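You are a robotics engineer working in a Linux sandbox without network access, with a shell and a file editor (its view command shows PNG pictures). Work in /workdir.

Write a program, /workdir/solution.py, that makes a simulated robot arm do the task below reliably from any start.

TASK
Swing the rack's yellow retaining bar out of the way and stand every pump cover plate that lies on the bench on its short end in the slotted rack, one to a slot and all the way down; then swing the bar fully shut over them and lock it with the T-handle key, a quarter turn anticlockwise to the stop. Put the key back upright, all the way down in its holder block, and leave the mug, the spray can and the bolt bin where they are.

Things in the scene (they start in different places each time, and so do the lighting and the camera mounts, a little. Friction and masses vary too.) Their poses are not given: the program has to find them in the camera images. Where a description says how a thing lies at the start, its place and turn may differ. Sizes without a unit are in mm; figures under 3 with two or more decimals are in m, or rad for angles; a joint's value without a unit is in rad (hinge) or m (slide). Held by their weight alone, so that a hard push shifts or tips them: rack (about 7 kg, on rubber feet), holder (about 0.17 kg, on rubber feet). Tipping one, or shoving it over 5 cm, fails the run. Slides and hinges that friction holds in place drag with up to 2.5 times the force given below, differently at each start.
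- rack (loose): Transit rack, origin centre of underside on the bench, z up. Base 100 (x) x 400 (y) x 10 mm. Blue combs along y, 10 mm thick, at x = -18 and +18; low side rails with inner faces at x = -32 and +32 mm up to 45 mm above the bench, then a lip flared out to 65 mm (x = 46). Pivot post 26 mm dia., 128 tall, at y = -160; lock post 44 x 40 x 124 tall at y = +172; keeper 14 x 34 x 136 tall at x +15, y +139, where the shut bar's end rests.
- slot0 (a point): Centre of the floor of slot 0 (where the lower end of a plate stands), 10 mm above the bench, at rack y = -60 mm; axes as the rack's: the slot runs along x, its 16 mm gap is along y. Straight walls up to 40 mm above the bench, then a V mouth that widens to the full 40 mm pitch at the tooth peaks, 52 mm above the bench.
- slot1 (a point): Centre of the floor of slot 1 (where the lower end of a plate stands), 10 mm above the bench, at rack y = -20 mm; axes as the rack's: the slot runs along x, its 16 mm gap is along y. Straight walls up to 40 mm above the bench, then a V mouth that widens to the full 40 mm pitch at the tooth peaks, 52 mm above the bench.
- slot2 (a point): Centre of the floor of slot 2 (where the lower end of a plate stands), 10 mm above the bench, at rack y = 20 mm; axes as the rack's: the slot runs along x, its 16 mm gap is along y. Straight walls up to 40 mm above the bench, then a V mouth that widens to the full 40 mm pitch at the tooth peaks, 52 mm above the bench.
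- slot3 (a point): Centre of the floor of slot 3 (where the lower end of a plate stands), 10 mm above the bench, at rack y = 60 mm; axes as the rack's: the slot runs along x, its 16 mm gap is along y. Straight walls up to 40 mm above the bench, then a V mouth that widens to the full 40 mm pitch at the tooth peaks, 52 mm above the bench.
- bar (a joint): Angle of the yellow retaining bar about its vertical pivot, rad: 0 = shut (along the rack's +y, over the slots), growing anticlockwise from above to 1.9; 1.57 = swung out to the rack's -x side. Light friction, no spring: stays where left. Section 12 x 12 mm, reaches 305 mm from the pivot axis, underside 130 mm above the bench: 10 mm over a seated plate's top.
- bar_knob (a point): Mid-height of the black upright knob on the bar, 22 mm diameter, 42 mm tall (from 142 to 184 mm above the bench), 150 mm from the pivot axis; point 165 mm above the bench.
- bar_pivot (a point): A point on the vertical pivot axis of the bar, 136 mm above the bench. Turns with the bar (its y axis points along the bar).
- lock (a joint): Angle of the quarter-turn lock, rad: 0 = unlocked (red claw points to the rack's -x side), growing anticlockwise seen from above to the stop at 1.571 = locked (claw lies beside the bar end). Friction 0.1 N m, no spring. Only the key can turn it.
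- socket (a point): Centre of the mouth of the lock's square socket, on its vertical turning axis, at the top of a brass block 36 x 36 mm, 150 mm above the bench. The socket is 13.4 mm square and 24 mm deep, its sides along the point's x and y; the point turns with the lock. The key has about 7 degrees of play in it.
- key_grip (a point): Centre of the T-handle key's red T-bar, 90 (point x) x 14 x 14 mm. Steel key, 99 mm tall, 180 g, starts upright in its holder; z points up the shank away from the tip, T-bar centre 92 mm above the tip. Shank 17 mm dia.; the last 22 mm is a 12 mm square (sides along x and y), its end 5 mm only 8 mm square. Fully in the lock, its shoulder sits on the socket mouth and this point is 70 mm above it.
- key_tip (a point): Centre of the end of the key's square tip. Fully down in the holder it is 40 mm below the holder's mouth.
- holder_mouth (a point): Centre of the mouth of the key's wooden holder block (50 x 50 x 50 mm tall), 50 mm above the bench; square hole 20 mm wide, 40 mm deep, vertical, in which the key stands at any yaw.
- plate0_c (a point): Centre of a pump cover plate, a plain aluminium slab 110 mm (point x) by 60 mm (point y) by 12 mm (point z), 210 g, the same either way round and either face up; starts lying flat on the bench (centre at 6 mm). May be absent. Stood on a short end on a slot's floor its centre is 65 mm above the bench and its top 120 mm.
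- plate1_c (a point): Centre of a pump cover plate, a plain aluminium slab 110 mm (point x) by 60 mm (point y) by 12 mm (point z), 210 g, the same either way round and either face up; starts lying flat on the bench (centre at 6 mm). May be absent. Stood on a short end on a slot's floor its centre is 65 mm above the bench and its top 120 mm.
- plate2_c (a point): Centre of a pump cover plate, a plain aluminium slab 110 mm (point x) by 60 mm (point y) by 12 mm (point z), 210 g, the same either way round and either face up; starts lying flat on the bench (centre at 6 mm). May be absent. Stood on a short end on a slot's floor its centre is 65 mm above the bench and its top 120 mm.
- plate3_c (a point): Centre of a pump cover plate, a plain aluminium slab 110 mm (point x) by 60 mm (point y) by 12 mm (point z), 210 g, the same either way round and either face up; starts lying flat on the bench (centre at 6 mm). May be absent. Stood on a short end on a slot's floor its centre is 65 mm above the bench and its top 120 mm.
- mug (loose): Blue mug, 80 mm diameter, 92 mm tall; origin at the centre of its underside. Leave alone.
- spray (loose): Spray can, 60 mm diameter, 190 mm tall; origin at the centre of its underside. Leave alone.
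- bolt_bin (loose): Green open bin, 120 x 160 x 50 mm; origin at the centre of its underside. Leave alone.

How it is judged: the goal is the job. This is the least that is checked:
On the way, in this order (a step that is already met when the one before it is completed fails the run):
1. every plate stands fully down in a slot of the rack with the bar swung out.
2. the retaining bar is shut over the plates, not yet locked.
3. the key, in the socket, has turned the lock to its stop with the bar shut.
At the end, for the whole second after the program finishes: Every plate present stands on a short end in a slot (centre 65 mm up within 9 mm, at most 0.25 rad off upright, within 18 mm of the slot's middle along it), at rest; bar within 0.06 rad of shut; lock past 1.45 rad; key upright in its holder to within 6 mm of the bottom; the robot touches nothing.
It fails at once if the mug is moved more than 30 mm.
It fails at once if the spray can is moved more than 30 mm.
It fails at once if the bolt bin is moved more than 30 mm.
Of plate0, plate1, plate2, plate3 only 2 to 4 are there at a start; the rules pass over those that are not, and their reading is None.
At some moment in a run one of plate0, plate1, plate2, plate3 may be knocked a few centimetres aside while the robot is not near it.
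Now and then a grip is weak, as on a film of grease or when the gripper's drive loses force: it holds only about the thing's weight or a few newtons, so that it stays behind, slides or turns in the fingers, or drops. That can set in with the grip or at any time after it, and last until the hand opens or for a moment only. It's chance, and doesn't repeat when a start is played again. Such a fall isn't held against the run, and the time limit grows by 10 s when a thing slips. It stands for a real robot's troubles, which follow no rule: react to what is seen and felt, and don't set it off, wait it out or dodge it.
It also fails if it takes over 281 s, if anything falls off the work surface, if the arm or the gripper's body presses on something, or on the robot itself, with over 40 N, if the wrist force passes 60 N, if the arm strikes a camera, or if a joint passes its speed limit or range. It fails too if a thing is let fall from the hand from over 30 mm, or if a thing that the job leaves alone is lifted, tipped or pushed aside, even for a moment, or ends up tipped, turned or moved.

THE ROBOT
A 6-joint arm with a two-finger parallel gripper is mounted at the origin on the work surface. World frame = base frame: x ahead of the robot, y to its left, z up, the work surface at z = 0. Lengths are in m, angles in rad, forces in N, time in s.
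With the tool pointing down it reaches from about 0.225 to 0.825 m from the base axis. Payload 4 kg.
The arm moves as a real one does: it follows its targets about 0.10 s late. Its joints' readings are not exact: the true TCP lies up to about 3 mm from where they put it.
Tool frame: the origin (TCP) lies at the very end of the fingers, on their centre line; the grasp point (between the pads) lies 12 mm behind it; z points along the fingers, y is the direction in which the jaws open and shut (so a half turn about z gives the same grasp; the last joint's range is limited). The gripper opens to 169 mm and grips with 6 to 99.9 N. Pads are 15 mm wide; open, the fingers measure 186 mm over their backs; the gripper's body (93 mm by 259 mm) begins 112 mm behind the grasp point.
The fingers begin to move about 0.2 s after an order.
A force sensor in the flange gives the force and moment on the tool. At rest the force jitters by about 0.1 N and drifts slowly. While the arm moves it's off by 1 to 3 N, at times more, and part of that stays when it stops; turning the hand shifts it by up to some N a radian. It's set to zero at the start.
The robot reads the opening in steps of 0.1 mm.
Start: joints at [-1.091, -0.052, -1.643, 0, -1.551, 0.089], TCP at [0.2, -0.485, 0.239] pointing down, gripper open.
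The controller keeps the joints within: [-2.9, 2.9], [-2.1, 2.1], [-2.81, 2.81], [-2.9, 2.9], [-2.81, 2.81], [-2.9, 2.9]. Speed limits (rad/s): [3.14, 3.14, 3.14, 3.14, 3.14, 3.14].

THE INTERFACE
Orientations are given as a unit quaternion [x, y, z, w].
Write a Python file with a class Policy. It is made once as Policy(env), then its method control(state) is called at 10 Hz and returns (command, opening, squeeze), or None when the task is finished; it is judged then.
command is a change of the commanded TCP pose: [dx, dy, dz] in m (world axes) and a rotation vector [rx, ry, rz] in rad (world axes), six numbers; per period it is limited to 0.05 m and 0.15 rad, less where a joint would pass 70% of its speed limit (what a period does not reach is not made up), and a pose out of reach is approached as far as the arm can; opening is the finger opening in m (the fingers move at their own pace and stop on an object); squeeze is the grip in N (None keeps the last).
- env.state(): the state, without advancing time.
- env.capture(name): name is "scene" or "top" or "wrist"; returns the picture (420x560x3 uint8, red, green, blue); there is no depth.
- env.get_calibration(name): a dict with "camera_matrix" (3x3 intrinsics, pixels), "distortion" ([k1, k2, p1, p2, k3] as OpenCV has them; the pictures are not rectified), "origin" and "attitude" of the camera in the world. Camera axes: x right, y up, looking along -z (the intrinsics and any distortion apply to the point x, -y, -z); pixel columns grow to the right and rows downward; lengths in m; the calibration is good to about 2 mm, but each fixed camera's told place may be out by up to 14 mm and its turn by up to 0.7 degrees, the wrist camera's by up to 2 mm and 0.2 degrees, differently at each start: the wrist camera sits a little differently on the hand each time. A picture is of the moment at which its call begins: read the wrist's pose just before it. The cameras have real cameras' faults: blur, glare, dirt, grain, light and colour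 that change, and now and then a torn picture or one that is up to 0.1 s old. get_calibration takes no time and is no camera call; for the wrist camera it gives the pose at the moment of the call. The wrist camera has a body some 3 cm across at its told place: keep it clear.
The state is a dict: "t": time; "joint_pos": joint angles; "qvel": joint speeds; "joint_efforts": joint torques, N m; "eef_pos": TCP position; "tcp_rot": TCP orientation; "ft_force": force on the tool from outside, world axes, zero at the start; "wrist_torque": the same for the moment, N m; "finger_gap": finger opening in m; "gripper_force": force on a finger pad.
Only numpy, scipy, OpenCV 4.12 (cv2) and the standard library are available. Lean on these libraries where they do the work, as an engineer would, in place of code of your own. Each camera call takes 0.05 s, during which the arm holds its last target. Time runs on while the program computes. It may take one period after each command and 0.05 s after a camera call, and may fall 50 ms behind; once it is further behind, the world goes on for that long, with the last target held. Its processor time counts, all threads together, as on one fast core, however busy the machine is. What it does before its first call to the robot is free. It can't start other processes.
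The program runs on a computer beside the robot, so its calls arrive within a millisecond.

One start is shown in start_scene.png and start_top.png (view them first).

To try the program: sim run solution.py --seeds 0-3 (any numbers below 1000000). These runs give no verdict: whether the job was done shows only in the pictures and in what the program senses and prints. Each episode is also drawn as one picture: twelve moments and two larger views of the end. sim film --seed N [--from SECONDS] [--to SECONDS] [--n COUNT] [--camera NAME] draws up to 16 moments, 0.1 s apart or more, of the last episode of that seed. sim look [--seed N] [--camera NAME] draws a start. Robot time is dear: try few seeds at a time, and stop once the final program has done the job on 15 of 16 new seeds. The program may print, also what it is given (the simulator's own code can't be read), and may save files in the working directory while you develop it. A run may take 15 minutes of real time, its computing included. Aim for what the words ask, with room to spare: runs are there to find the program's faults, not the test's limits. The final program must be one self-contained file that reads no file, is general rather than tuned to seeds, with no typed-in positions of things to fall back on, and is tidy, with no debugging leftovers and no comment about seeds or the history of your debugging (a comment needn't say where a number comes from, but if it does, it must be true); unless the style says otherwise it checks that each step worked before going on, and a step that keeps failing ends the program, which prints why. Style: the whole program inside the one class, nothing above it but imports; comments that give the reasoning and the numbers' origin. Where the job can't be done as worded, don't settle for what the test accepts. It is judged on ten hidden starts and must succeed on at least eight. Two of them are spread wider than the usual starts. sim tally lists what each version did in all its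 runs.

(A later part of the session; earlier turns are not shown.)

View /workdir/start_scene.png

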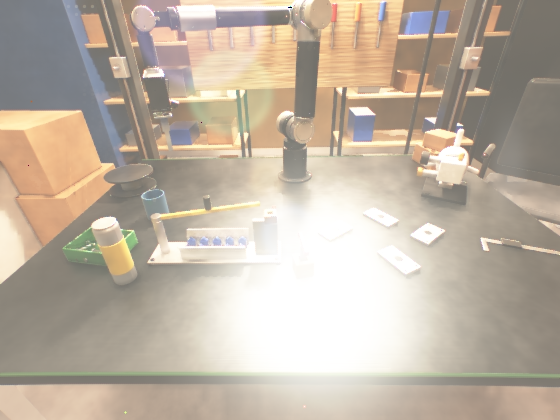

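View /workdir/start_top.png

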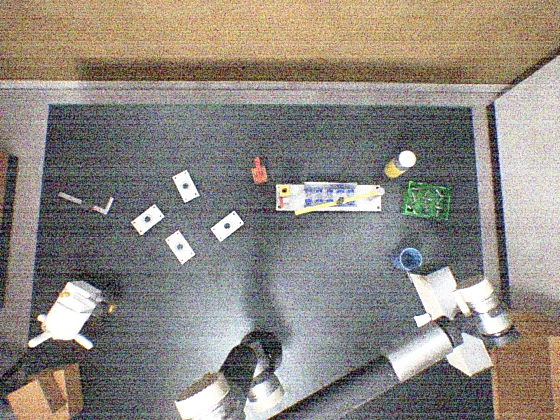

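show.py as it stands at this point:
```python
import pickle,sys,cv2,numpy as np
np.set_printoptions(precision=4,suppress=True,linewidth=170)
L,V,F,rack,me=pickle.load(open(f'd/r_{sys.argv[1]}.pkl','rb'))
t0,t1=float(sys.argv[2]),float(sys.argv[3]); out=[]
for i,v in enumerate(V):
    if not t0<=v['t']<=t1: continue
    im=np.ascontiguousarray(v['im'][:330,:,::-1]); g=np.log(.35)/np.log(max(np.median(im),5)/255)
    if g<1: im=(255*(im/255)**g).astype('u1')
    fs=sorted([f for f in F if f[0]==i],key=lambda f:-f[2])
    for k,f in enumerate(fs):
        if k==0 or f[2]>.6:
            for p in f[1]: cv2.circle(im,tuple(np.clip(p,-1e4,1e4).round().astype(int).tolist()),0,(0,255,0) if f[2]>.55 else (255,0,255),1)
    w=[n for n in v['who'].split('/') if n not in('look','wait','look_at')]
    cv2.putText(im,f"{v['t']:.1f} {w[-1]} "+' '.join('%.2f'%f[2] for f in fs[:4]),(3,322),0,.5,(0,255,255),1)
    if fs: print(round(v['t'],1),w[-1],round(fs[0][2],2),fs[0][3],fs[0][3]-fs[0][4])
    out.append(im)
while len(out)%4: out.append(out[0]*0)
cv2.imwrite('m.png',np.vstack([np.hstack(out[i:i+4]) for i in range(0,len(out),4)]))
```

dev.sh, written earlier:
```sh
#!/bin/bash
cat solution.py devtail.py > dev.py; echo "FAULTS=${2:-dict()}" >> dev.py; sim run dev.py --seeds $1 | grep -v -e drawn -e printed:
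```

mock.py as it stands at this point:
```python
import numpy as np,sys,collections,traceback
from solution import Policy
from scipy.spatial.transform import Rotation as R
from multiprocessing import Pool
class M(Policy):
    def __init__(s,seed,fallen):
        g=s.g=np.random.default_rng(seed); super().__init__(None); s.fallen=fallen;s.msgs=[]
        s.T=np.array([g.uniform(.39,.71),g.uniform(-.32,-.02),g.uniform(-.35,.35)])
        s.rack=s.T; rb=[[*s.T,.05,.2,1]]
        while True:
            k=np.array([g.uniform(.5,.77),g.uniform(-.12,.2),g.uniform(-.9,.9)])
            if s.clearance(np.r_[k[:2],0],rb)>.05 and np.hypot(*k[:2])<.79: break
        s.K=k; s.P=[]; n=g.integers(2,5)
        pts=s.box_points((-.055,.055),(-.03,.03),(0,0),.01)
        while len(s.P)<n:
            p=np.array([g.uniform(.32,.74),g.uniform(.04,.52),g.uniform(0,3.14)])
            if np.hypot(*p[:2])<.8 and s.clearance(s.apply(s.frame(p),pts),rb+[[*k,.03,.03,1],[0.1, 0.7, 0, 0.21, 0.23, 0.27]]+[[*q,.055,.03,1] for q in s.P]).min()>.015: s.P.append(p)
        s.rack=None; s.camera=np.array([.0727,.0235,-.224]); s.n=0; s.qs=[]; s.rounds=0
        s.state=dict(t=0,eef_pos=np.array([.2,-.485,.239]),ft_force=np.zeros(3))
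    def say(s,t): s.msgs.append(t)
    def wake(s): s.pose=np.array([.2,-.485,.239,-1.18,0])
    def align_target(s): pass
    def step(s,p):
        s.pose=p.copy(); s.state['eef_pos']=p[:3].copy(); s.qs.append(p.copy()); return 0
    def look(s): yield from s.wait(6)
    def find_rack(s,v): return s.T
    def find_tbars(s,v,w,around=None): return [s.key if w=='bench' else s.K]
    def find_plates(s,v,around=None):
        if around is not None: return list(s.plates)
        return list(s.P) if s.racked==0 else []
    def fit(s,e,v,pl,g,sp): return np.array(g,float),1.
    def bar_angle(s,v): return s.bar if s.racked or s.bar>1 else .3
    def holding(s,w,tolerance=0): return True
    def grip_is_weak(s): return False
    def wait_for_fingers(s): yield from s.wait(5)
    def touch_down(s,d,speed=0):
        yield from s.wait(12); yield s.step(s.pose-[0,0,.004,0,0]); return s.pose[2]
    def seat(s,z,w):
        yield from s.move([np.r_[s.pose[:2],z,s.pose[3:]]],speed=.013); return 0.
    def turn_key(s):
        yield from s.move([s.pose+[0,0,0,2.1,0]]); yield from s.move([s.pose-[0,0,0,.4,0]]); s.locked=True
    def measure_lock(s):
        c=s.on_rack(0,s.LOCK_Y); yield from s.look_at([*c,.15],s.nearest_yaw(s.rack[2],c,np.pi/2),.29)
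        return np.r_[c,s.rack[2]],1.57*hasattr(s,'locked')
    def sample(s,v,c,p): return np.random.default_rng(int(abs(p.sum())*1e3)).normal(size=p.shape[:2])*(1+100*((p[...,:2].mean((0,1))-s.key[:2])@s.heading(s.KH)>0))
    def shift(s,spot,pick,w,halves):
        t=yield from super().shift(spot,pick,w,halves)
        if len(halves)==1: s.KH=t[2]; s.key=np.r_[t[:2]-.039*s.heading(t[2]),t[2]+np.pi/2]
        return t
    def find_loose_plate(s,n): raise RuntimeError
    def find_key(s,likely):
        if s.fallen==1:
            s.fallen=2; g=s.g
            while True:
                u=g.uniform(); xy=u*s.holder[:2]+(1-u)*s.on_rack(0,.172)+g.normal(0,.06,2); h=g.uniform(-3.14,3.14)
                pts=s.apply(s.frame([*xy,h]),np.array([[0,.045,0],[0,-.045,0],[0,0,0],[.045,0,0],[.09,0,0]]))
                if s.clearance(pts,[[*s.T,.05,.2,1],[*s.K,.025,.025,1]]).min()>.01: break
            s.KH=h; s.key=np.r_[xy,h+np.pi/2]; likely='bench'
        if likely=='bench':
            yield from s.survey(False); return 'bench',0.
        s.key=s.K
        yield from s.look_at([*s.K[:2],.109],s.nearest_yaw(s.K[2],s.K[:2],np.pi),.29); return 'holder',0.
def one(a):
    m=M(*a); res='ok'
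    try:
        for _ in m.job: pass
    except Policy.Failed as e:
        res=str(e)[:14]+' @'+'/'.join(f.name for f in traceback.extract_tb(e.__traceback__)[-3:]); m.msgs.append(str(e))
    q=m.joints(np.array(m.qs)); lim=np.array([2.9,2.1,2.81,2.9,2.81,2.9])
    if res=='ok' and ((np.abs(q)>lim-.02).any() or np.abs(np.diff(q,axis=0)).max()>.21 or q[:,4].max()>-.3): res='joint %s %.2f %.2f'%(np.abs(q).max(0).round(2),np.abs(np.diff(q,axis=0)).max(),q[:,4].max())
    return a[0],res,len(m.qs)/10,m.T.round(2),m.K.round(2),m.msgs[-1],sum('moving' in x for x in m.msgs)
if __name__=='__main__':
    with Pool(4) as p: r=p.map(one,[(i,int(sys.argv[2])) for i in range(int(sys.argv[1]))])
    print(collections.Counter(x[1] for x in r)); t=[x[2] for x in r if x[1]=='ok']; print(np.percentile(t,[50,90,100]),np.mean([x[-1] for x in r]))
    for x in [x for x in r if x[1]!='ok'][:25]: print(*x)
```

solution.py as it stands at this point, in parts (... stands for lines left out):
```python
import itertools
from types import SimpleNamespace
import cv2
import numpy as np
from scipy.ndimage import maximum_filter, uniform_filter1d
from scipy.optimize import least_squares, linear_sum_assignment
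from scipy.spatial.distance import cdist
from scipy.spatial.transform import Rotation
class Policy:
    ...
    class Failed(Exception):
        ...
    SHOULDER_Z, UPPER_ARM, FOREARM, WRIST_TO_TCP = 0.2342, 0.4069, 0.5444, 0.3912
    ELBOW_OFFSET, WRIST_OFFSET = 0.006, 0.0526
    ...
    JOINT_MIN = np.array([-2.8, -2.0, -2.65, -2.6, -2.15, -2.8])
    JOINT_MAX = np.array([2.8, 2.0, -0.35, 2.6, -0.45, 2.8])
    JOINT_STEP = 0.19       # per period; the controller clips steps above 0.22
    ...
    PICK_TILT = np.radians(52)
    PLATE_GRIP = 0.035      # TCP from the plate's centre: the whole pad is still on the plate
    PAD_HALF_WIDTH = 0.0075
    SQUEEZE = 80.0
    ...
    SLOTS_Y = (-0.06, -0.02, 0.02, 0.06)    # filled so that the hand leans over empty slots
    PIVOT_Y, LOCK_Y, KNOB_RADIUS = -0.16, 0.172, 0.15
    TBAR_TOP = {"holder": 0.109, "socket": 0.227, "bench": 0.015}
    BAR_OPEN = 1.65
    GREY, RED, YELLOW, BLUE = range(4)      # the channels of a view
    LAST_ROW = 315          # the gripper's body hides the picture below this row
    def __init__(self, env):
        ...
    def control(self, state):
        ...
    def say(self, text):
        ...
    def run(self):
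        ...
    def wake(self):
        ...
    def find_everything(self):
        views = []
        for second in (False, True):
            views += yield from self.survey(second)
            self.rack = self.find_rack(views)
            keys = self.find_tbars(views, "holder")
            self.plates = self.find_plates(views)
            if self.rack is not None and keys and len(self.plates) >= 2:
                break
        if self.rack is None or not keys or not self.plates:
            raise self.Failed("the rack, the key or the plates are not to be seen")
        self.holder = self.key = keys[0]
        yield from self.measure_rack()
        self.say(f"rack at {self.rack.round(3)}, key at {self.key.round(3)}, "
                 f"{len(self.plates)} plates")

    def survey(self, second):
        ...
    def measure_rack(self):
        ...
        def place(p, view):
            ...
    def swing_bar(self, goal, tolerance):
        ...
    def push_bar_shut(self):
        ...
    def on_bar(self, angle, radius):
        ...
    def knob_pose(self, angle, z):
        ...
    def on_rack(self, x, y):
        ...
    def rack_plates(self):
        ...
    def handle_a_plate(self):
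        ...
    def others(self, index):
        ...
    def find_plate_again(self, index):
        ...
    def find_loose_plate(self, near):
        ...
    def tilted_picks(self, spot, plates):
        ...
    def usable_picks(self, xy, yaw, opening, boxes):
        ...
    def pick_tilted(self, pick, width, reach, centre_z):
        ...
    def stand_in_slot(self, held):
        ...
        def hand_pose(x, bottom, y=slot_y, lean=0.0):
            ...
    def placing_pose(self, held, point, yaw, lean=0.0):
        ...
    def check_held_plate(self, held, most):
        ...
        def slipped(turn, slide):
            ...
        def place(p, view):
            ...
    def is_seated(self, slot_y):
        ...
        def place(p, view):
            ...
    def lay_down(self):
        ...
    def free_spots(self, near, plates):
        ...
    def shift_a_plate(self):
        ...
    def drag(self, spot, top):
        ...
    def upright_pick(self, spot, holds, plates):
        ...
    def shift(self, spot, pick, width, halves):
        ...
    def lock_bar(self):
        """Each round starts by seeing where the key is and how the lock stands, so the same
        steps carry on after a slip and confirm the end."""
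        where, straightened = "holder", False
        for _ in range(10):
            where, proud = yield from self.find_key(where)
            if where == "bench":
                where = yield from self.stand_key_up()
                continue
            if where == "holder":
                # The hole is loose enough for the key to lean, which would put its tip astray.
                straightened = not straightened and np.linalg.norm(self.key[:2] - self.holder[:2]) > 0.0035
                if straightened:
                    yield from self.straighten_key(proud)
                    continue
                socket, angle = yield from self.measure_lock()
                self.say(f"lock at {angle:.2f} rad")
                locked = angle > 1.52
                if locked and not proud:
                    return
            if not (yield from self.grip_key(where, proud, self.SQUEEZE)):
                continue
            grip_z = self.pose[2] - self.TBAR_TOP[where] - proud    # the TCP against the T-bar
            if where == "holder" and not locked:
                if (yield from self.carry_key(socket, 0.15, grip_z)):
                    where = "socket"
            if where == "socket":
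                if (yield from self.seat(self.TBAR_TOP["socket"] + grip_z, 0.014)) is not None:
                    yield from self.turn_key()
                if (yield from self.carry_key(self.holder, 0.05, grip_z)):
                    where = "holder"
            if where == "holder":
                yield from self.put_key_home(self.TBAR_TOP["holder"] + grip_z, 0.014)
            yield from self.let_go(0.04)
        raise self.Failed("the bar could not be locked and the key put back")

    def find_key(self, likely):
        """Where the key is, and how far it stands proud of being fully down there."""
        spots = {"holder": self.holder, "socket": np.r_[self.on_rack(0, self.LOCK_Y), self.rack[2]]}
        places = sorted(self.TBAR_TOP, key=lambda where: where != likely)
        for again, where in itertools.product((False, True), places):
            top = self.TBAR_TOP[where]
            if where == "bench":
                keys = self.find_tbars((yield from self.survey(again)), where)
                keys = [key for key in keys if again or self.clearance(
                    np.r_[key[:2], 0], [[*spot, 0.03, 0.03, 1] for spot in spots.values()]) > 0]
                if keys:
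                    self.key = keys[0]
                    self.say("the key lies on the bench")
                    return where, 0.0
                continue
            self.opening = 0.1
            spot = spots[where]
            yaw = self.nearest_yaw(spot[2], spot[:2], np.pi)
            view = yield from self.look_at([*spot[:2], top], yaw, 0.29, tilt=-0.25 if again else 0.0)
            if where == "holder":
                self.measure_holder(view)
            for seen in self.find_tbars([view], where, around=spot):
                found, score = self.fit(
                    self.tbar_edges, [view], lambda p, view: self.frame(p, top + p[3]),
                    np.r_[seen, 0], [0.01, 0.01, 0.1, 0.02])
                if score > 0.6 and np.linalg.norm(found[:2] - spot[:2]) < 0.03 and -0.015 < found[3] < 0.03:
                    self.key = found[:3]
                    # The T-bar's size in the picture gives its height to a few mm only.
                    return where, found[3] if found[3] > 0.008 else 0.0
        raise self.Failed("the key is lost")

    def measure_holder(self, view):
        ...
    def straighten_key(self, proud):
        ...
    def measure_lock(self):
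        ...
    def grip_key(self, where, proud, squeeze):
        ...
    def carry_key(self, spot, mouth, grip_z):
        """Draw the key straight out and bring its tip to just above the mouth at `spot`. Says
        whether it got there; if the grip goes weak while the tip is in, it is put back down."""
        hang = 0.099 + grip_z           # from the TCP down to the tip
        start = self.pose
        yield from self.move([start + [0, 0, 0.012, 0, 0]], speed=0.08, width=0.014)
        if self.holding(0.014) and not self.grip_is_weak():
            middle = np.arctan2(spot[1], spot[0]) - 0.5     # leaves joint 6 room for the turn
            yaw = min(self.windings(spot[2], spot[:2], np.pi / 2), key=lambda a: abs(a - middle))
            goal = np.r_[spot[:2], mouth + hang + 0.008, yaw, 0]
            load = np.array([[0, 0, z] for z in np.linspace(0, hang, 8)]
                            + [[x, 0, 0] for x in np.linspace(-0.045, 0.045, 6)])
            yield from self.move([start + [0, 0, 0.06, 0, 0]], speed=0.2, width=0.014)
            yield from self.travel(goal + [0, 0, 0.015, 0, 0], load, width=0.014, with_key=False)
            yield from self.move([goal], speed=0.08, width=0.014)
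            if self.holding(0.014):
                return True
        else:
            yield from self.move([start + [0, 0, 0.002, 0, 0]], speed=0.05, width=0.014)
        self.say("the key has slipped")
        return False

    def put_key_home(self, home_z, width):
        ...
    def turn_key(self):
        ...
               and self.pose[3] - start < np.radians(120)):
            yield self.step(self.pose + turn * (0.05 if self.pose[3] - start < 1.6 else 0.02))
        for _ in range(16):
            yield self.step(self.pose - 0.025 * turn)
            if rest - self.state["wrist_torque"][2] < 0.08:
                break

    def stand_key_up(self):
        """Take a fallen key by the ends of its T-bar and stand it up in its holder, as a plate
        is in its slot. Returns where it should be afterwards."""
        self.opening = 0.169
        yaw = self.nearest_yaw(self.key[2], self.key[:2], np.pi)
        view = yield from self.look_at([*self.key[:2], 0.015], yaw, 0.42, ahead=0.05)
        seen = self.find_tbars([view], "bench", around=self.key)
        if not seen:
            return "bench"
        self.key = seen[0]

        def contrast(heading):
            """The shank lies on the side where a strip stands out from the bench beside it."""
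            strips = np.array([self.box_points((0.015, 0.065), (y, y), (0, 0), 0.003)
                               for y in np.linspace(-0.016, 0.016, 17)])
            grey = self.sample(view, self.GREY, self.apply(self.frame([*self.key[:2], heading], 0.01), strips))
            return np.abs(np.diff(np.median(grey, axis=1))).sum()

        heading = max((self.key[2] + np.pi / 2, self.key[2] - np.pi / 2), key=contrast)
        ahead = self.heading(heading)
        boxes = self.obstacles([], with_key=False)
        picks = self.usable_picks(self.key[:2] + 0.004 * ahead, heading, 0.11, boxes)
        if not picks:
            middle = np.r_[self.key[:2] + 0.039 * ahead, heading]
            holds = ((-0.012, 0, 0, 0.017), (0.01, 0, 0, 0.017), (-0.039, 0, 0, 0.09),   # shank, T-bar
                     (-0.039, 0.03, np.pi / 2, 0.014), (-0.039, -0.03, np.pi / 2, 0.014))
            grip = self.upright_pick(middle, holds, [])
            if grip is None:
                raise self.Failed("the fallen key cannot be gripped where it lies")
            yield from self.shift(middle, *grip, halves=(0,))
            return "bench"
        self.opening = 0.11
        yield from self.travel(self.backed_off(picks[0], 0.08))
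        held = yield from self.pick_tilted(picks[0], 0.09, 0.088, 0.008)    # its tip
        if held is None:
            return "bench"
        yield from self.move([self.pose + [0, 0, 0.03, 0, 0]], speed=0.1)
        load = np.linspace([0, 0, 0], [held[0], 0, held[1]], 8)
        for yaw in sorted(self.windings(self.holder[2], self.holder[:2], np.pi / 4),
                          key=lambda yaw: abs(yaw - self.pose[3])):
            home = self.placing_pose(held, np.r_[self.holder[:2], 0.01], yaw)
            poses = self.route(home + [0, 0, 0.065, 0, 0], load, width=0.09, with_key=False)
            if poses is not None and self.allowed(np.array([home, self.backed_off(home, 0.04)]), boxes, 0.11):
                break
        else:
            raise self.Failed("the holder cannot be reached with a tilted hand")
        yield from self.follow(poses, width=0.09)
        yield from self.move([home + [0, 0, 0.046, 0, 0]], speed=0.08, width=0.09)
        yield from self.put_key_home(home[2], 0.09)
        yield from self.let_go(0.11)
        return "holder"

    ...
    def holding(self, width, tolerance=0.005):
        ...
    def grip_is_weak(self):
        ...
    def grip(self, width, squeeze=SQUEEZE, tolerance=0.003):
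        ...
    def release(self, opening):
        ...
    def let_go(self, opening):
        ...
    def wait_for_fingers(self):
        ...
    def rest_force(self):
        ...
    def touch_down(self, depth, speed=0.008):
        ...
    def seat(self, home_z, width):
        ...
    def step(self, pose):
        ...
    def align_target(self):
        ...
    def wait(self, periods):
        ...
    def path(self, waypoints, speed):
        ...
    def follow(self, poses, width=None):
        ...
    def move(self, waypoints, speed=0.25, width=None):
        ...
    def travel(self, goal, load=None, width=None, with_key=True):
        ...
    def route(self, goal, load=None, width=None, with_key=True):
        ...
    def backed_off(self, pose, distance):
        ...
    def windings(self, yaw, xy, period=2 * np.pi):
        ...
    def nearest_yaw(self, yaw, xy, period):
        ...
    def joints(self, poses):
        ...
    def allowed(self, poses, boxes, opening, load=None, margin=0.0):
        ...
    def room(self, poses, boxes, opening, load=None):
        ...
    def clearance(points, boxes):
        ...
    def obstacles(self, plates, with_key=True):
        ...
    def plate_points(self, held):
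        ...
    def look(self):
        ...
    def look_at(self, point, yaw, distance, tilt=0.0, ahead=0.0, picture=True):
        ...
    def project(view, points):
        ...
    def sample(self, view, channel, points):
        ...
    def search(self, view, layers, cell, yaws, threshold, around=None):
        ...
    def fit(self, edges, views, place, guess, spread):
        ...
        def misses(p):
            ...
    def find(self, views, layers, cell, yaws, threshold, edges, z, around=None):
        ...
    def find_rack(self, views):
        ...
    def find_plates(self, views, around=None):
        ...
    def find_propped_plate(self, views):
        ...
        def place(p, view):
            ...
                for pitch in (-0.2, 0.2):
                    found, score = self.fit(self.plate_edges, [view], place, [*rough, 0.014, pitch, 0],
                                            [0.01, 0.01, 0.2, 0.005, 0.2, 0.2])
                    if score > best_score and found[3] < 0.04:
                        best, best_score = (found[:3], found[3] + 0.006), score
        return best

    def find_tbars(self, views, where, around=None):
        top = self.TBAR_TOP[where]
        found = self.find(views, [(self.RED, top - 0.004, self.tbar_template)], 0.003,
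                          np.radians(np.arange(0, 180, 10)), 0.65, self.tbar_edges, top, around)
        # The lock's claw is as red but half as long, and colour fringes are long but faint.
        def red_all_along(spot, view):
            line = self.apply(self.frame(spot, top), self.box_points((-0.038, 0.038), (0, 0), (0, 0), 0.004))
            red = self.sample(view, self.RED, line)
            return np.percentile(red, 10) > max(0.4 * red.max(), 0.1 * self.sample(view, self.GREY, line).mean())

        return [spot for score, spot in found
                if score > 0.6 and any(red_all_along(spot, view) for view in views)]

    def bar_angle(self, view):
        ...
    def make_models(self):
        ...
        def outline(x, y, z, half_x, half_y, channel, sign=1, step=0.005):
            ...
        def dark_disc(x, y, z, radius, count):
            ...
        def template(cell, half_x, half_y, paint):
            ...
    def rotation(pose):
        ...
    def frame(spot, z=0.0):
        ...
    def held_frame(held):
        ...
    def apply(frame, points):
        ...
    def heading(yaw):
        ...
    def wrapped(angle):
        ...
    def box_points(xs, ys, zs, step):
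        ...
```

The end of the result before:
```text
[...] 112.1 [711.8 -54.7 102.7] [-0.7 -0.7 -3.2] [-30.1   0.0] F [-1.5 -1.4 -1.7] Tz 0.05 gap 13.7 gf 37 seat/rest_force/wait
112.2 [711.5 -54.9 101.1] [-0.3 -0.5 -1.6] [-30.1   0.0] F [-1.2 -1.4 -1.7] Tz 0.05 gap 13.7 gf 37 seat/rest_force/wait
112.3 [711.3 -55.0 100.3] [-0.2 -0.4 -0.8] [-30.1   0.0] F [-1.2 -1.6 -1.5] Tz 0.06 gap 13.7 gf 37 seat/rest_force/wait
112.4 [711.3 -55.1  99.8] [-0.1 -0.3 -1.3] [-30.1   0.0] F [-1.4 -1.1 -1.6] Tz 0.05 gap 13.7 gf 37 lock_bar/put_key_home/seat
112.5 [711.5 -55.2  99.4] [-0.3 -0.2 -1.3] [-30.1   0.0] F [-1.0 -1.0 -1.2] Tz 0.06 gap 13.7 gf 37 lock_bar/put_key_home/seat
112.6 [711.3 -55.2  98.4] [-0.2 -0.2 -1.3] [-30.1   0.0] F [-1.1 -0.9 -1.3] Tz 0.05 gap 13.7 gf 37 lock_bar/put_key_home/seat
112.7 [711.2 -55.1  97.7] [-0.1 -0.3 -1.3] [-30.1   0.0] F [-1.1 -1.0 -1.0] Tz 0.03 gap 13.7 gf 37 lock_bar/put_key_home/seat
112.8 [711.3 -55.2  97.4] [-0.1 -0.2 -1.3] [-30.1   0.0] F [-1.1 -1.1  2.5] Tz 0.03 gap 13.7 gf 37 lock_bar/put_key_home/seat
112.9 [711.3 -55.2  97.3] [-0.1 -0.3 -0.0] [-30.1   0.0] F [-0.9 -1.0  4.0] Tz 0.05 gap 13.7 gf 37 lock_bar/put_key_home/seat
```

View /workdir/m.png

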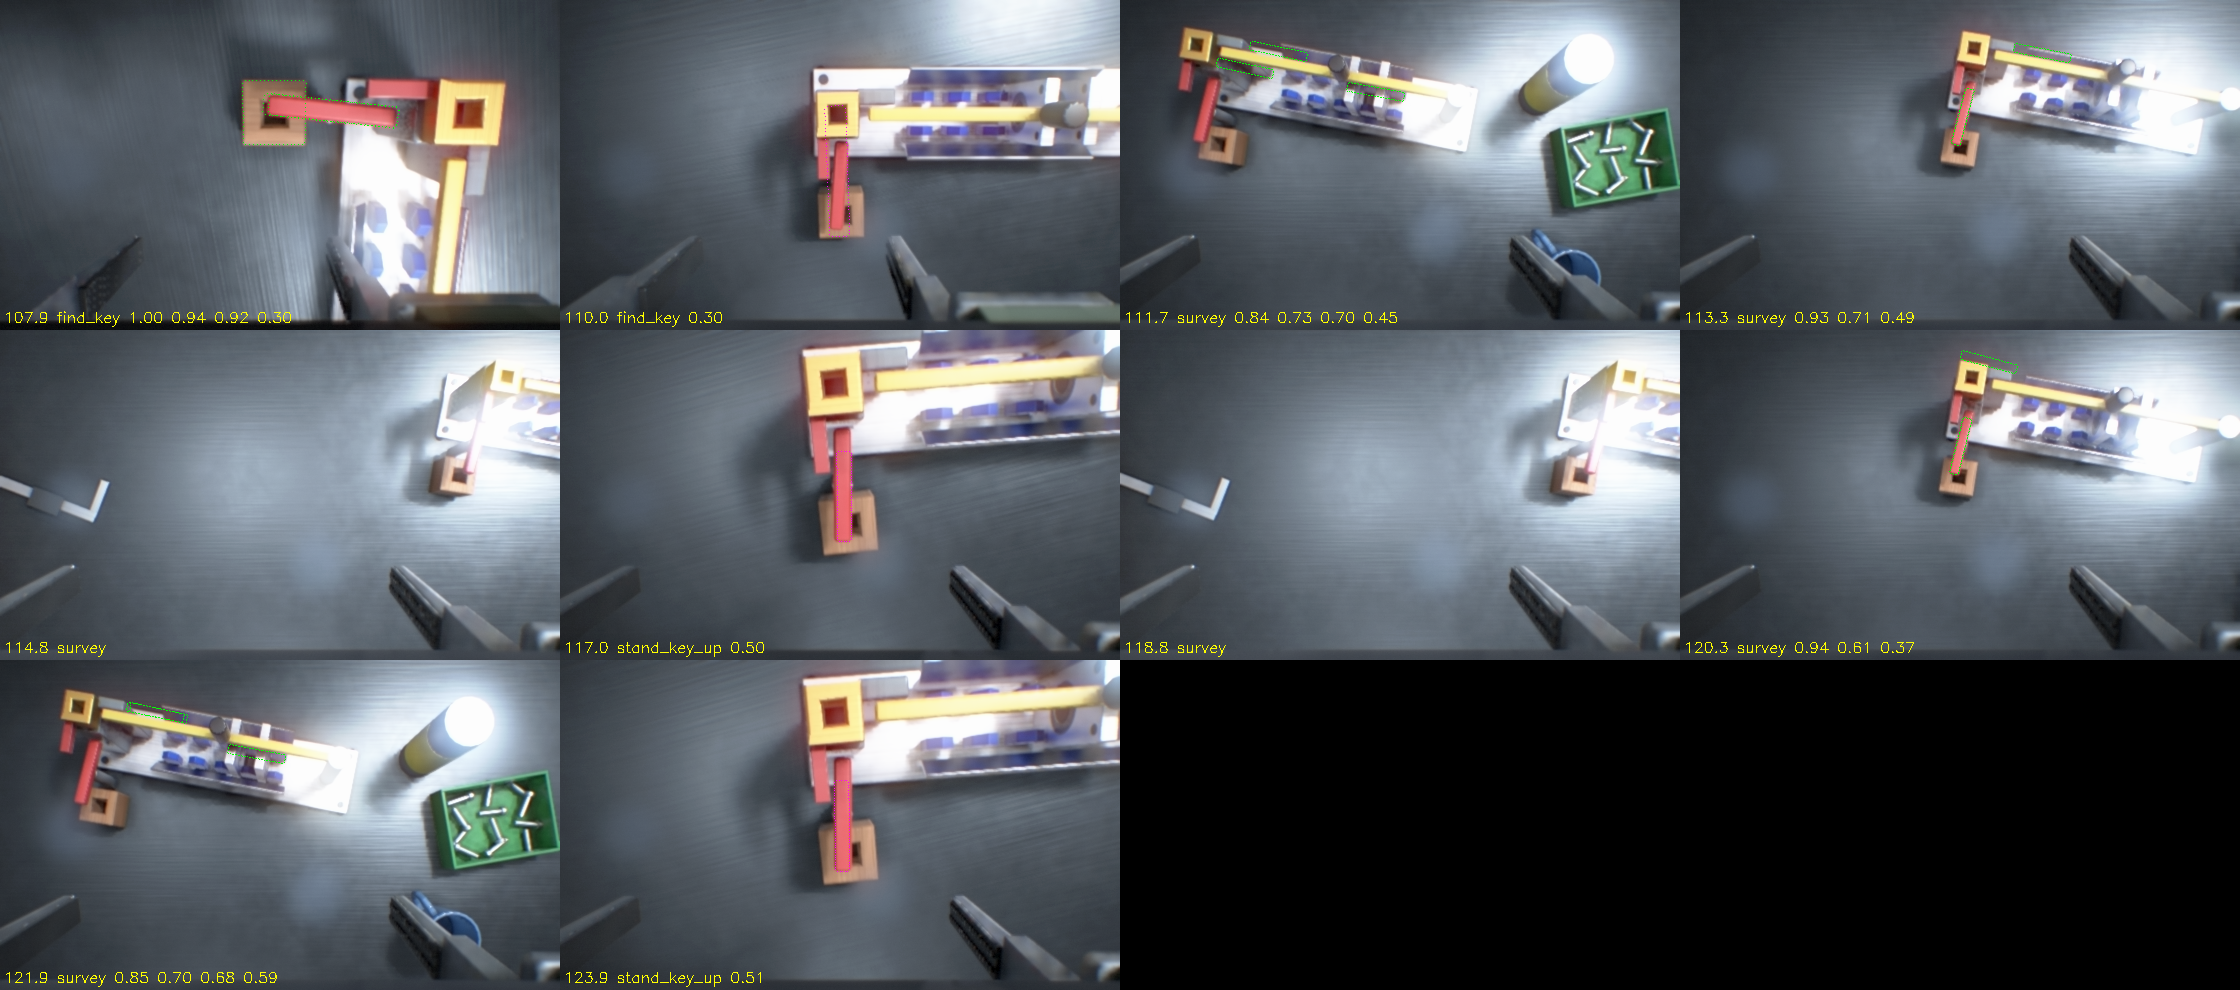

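```bash
cd /workdir; python3 - <<'E'
exec(open('ed.py').read())
rep('''                keys = self.find_tbars((yield from self.survey(again)), where)
                keys = [key for key in keys if again or self.clearance(
                    np.r_[key[:2], 0], [[*spot, 0.03, 0.03, 1] for spot in spots.values()]) > 0]
''','''                views = yield from self.survey(again)
                keys = self.find_tbars(views, top) or self.find_tbars(views, self.KEY_HEIGHT)
                keys = [key for key in keys if again or all(
                    np.linalg.norm(key[:2] - spot[:2]) > 0.03 for spot in spots.values())]
''')
rep('"the key lies on the bench"','"the key has fallen on the bench"')
rep('self.find_tbars([view], where, around=spot)','self.find_tbars([view], top, around=spot)')
rep('self.find_tbars(views, "holder")','self.find_tbars(views, self.TBAR_TOP["holder"])')
rep('''    def find_tbars(self, views, where, around=None):
        top = self.TBAR_TOP[where]
''','''    def find_tbars(self, views, top, around=None):
        """Spots of the key's T-bar, supposing its upper face to be at height `top`."""
''')
rep('''    BAR_OPEN''','''    KEY_HEIGHT = 0.099
    BAR_OPEN''')
rep("hang = 0.099 + grip_z           #","hang = self.KEY_HEIGHT + grip_z     #")
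rep("where = yield from self.stand_key_up()","where = yield from self.rescue_key()")
between("    def stand_key_up","        def contrast",'''    def rescue_key(self):
        """Get a fallen key back into its holder. Returns where it should be afterwards."""
        self.opening = 0.169
        yaw = self.nearest_yaw(self.key[2], self.key[:2], np.pi)
        view = yield from self.look_at([*self.key[:2], 0.015], yaw, 0.4, ahead=0.05)
        # It can land on its flat tip and stay standing; its T-bar then looks a quarter longer.
        fits = [(self.fit(self.tbar_edges, [view], lambda p, view: self.frame(p, top), spot,
                          [0.01, 0.01, 0.1]), top) for top in (self.TBAR_TOP["bench"], self.KEY_HEIGHT)
                for spot in self.find_tbars([view], top, around=self.key)]
        if not fits:
            return "bench"
        (self.key, _), top = max(fits, key=lambda fit: fit[0][1])
        if top != self.KEY_HEIGHT:
            return (yield from self.stand_key_up(view))
        if self.clearance(np.r_[self.key[:2], 0], [[*self.rack, 0.05, 0.2, 1]]) == 0:
            top += 0.01                 # on the rack's base
        if (yield from self.grip_key("holder", top - self.TBAR_TOP["holder"], self.SQUEEZE)):
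            grip_z = self.pose[2] - top
            if (yield from self.carry_key(self.holder, 0.05, grip_z)):
                yield from self.put_key_home(self.TBAR_TOP["holder"] + grip_z, 0.014)
            yield from self.let_go(0.04)
        return "holder"

    def stand_key_up(self, view):
        """Take a lying key by the ends of its T-bar and stand it in its holder, as a plate is
        stood in its slot."""
''')
save()
E
sed -i "s/return \[s.key if w=='bench' else s.K\]/return [s.key] if w==.015 else [s.K] if w==.109 else []/" mock.py; OMP_NUM_THREADS=1 python3 mock.py 100 1 | head -4
./dev.sh 15,20,21,22 "{357595:[['carry_key/travel',4,'drop']]}"
```

```text
Counter({'ok': 98, 'no clear way f @find_key/survey/travel': 1, 'the fallen key @lock_bar/rescue_key/stand_key_up': 1})
[169.05 191.12 205.4 ] 1.81
7 no clear way f @find_key/survey/travel 147.3 [ 0.59 -0.05  0.19] [0.65 0.2  0.53] no clear way from [0.608 0.337 0.037 3.112 0.75 ] to [0.47 0.32 0.45 0.   0.2 ] 3
84 the fallen key @lock_bar/rescue_key/stand_key_up 107.9 [ 0.62 -0.05  0.17] [ 0.74 -0.05  0.42] the fallen key cannot be gripped where it lies 1
seed 15: ran (144.25 s, 1.1 s of it while the program computed)
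  peaks (forces smoothed over 0.04 s; joint_speed as a share of its limit): {'wrist_N': 14.87, 'joint_speed': 0.54}
       9.9 s  rack at [ 0.657 -0.162 -0.184], key at [ 0.575  0.027 -0.072], 2 plates
      16.1 s  bar at 1.640 rad
      39.9 s  plate 1 stands in its slot
      42.4 s  moving a plate that cannot be taken as it lies
      67.8 s  plate 2 stands in its slot
      82.9 s  bar at 0.005 rad
      86.2 s  lock at 0.02 rad
      89.7 s  FORCED drop in run/lock_bar/carry_key/travel/follow
      90.4 s  the key has slipped
     100.7 s  the key has fallen on the bench
     116.4 s  lock at 0.02 rad
     142.8 s  lock at 1.58 rad
     142.8 s  done
    log 357595 mount [0.0022 0.002  0.0002]
seed 20: ran (132.22 s, 2.67 s of it while the program computed)
  peaks (forces smoothed over 0.04 s; joint_speed as a share of its limit): {'wrist_N': 11.46, 'joint_speed': 0.49}
      18.2 s  rack at [ 0.533 -0.273  0.006], key at [0.652 0.131 0.424], 2 plates
      24.7 s  bar at 1.645 rad
      32.0 s  the plate is slipping in the hand
      49.4 s  plate 1 stands in its slot
      51.7 s  moving a plate that cannot be taken as it lies
      85.9 s  plate 2 stands in its slot
     101.2 s  bar at 0.010 rad
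     105.0 s  lock at 0.16 rad
     130.8 s  lock at 1.58 rad
     130.8 s  done
    log 378367 mount [0.0015 0.0003 0.    ]
seed 21: ran (106.04 s, 0.79 s of it while the program computed)
  peaks (forces smoothed over 0.04 s; joint_speed as a share of its limit): {'wrist_N': 14.22, 'joint_speed': 0.5}
      10.0 s  rack at [ 0.563 -0.206 -0.167], key at [0.665 0.087 2.798], 2 plates
      16.6 s  bar at 1.635 rad
      34.0 s  plate 1 stands in its slot
      36.7 s  moving a plate that cannot be taken as it lies
      60.9 s  plate 2 stands in its slot
      76.0 s  bar at 0.005 rad
      79.1 s  lock at 0.18 rad
     104.6 s  lock at 1.58 rad
     104.6 s  done
    log 377382 mount [ 0.0001 -0.001  -0.0004]
seed 22: ran (129.13 s, 0.88 s of it while the program computed)
  peaks (forces smoothed over 0.04 s; joint_speed as a share of its limit): {'wrist_N': 13.59, 'joint_speed': 0.49}
      10.0 s  rack at [ 0.469 -0.179  0.059], key at [ 0.622 -0.017  0.229], 3 plates
      16.6 s  bar at 1.640 rad
      34.5 s  plate 1 stands in its slot
      54.1 s  plate 2 stands in its slot
      55.9 s  moving a plate that cannot be taken as it lies
      82.8 s  plate 3 stands in its slot
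      98.1 s  bar at 0.005 rad
     101.5 s  lock at 0.18 rad
     127.7 s  lock at 1.57 rad
     127.7 s  done
    log 344932 mount [ 0.0007 -0.0004 -0.0014]
4 run
```

```bash
cd /workdir; cat > tm.py <<'E'
import pickle,sys,itertools
L=pickle.load(open(f'd/r_{sys.argv[1]}.pkl','rb'))[0]
def k(l):
    n=[x for x in l[2].split('/') if x not in('wait','follow','look','rest_force','wait_for_fingers')]; return n[-1] if n else ''
print(' '.join('%s@%.0f:%.1f'%(n,(g:=list(g))[0][0]['t'],len(g)/10) for n,g in itertools.groupby(L,k) ))
E
python3 tm.py 378367; python3 tm.py 357595; python3 show.py 378367 0 105
```

View /workdir/m.png

```text
1.9 survey 0.92 [ 0.5322 -0.2727  0.006 ] [ 0.0029 -0.0018  0.006 ]
3.5 survey 1.0 [0.5119 0.1748 0.3471] [-0.0023  0.0021 -0.0717]
5.0 survey 1.0 [0.6518 0.1311 0.4236] [-0.0037  0.0014  0.0745]
7.7 survey 1.0 [0.652  0.1286 0.4362] [ 0.0002 -0.0007  0.0871]
9.6 survey 1.0 [0.5116 0.1744 0.3453] [ 0.0034 -0.0007 -0.0736]
11.0 survey 1.0 [0.3203 0.304  0.208 ] [ 0.0001  0.0007 -0.0015]
12.8 survey 0.69 [0.512  0.1742 0.3456] [-0.001   0.003  -0.0733]
16.1 measure_rack 0.78 [ 0.5335 -0.2729  0.0064  0.0015  0.0003  0.    ] [ 0.0014 -0.001  -0.0006  0.0015  0.0003  0.    ]
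18.2 measure_rack 0.78 [ 0.5335 -0.2729  0.0064  0.0015  0.0003  0.    ] [ 0.0014 -0.001  -0.0006  0.0015  0.0003  0.    ]
28.2 find_plate_again 0.98 [0.3194 0.3045 0.2094] [-0.0009  0.0006 -0.0001]
32.0 check_held_plate 0.61 [-0.1746 -0.0046 -0.0012 -0.0013] [-0.0946 -0.0046 -0.0012 -0.0013]
34.8 find_plate_again 0.99 [0.3224 0.3065 0.2113] [-0.0011  0.002   0.0019]
38.6 check_held_plate 0.94 [-0.0136  0.0012 -0.0007  0.0029] [-0.0136  0.0012 -0.0007  0.0029]
41.3 check_held_plate 0.95 [-0.0074  0.0015 -0.0008  0.0027] [-0.0074  0.0015 -0.0008  0.0027]
49.4 is_seated 1.0 [ 0.0008  0.0008  0.0015 -0.0047 -0.0117] [ 0.0008  0.0008  0.0015 -0.0047 -0.0117]
51.7 find_plate_again 0.99 [0.5131 0.1744 0.3463] [ 0.0012 -0.0005 -0.0725]
62.8 find_plate_again 0.98 [0.5011 0.1487 1.8612] [ 0.0011 -0.0013 -0.0237]
66.7 check_held_plate 0.95 [-0.0064  0.0006 -0.0012 -0.0121] [-0.0064  0.0006 -0.0012 -0.0121]
71.4 check_held_plate 0.91 [-0.0047  0.0011 -0.0013 -0.0126] [-0.0047  0.0011 -0.0013 -0.0126]
79.4 is_seated 0.98 [ 0.0007  0.0034  0.0041  0.0005 -0.0204] [ 0.0007  0.0034  0.0041  0.0005 -0.0204]
87.8 survey 0.45 [ 0.5359 -0.5955  0.0075] [-0.0025 -0.0035  0.0075]
89.4 survey 0.44 [ 0.375  -0.33    0.9308] [-0.0026 -0.0022 -0.1164]
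90.9 survey 0.46 [ 0.3728 -0.058   0.9328] [0.0017 0.0042 0.0951]
103.5 find_key 1.0 [0.6538 0.1291 0.4286] [0.0021 0.001  0.0796]
105.0 measure_lock 0.98 [ 0.5321 -0.1005  0.1667] [-0.0003  0.0004  0.1403]
  File "/workdir/tm.py", line 5
    print(' '.join('%s@%.0f:%.1f'%(n,(g:=list(g))[0][0]['t'],len(g)/10) for n,g in itertools.groupby(L,k) ))
                                      ^
SyntaxError: assignment expression cannot rebind comprehension iteration variable 'g'
  File "/workdir/tm.py", line 5
    print(' '.join('%s@%.0f:%.1f'%(n,(g:=list(g))[0][0]['t'],len(g)/10) for n,g in itertools.groupby(L,k) ))
                                      ^
SyntaxError: assignment expression cannot rebind comprehension iteration variable 'g'
```

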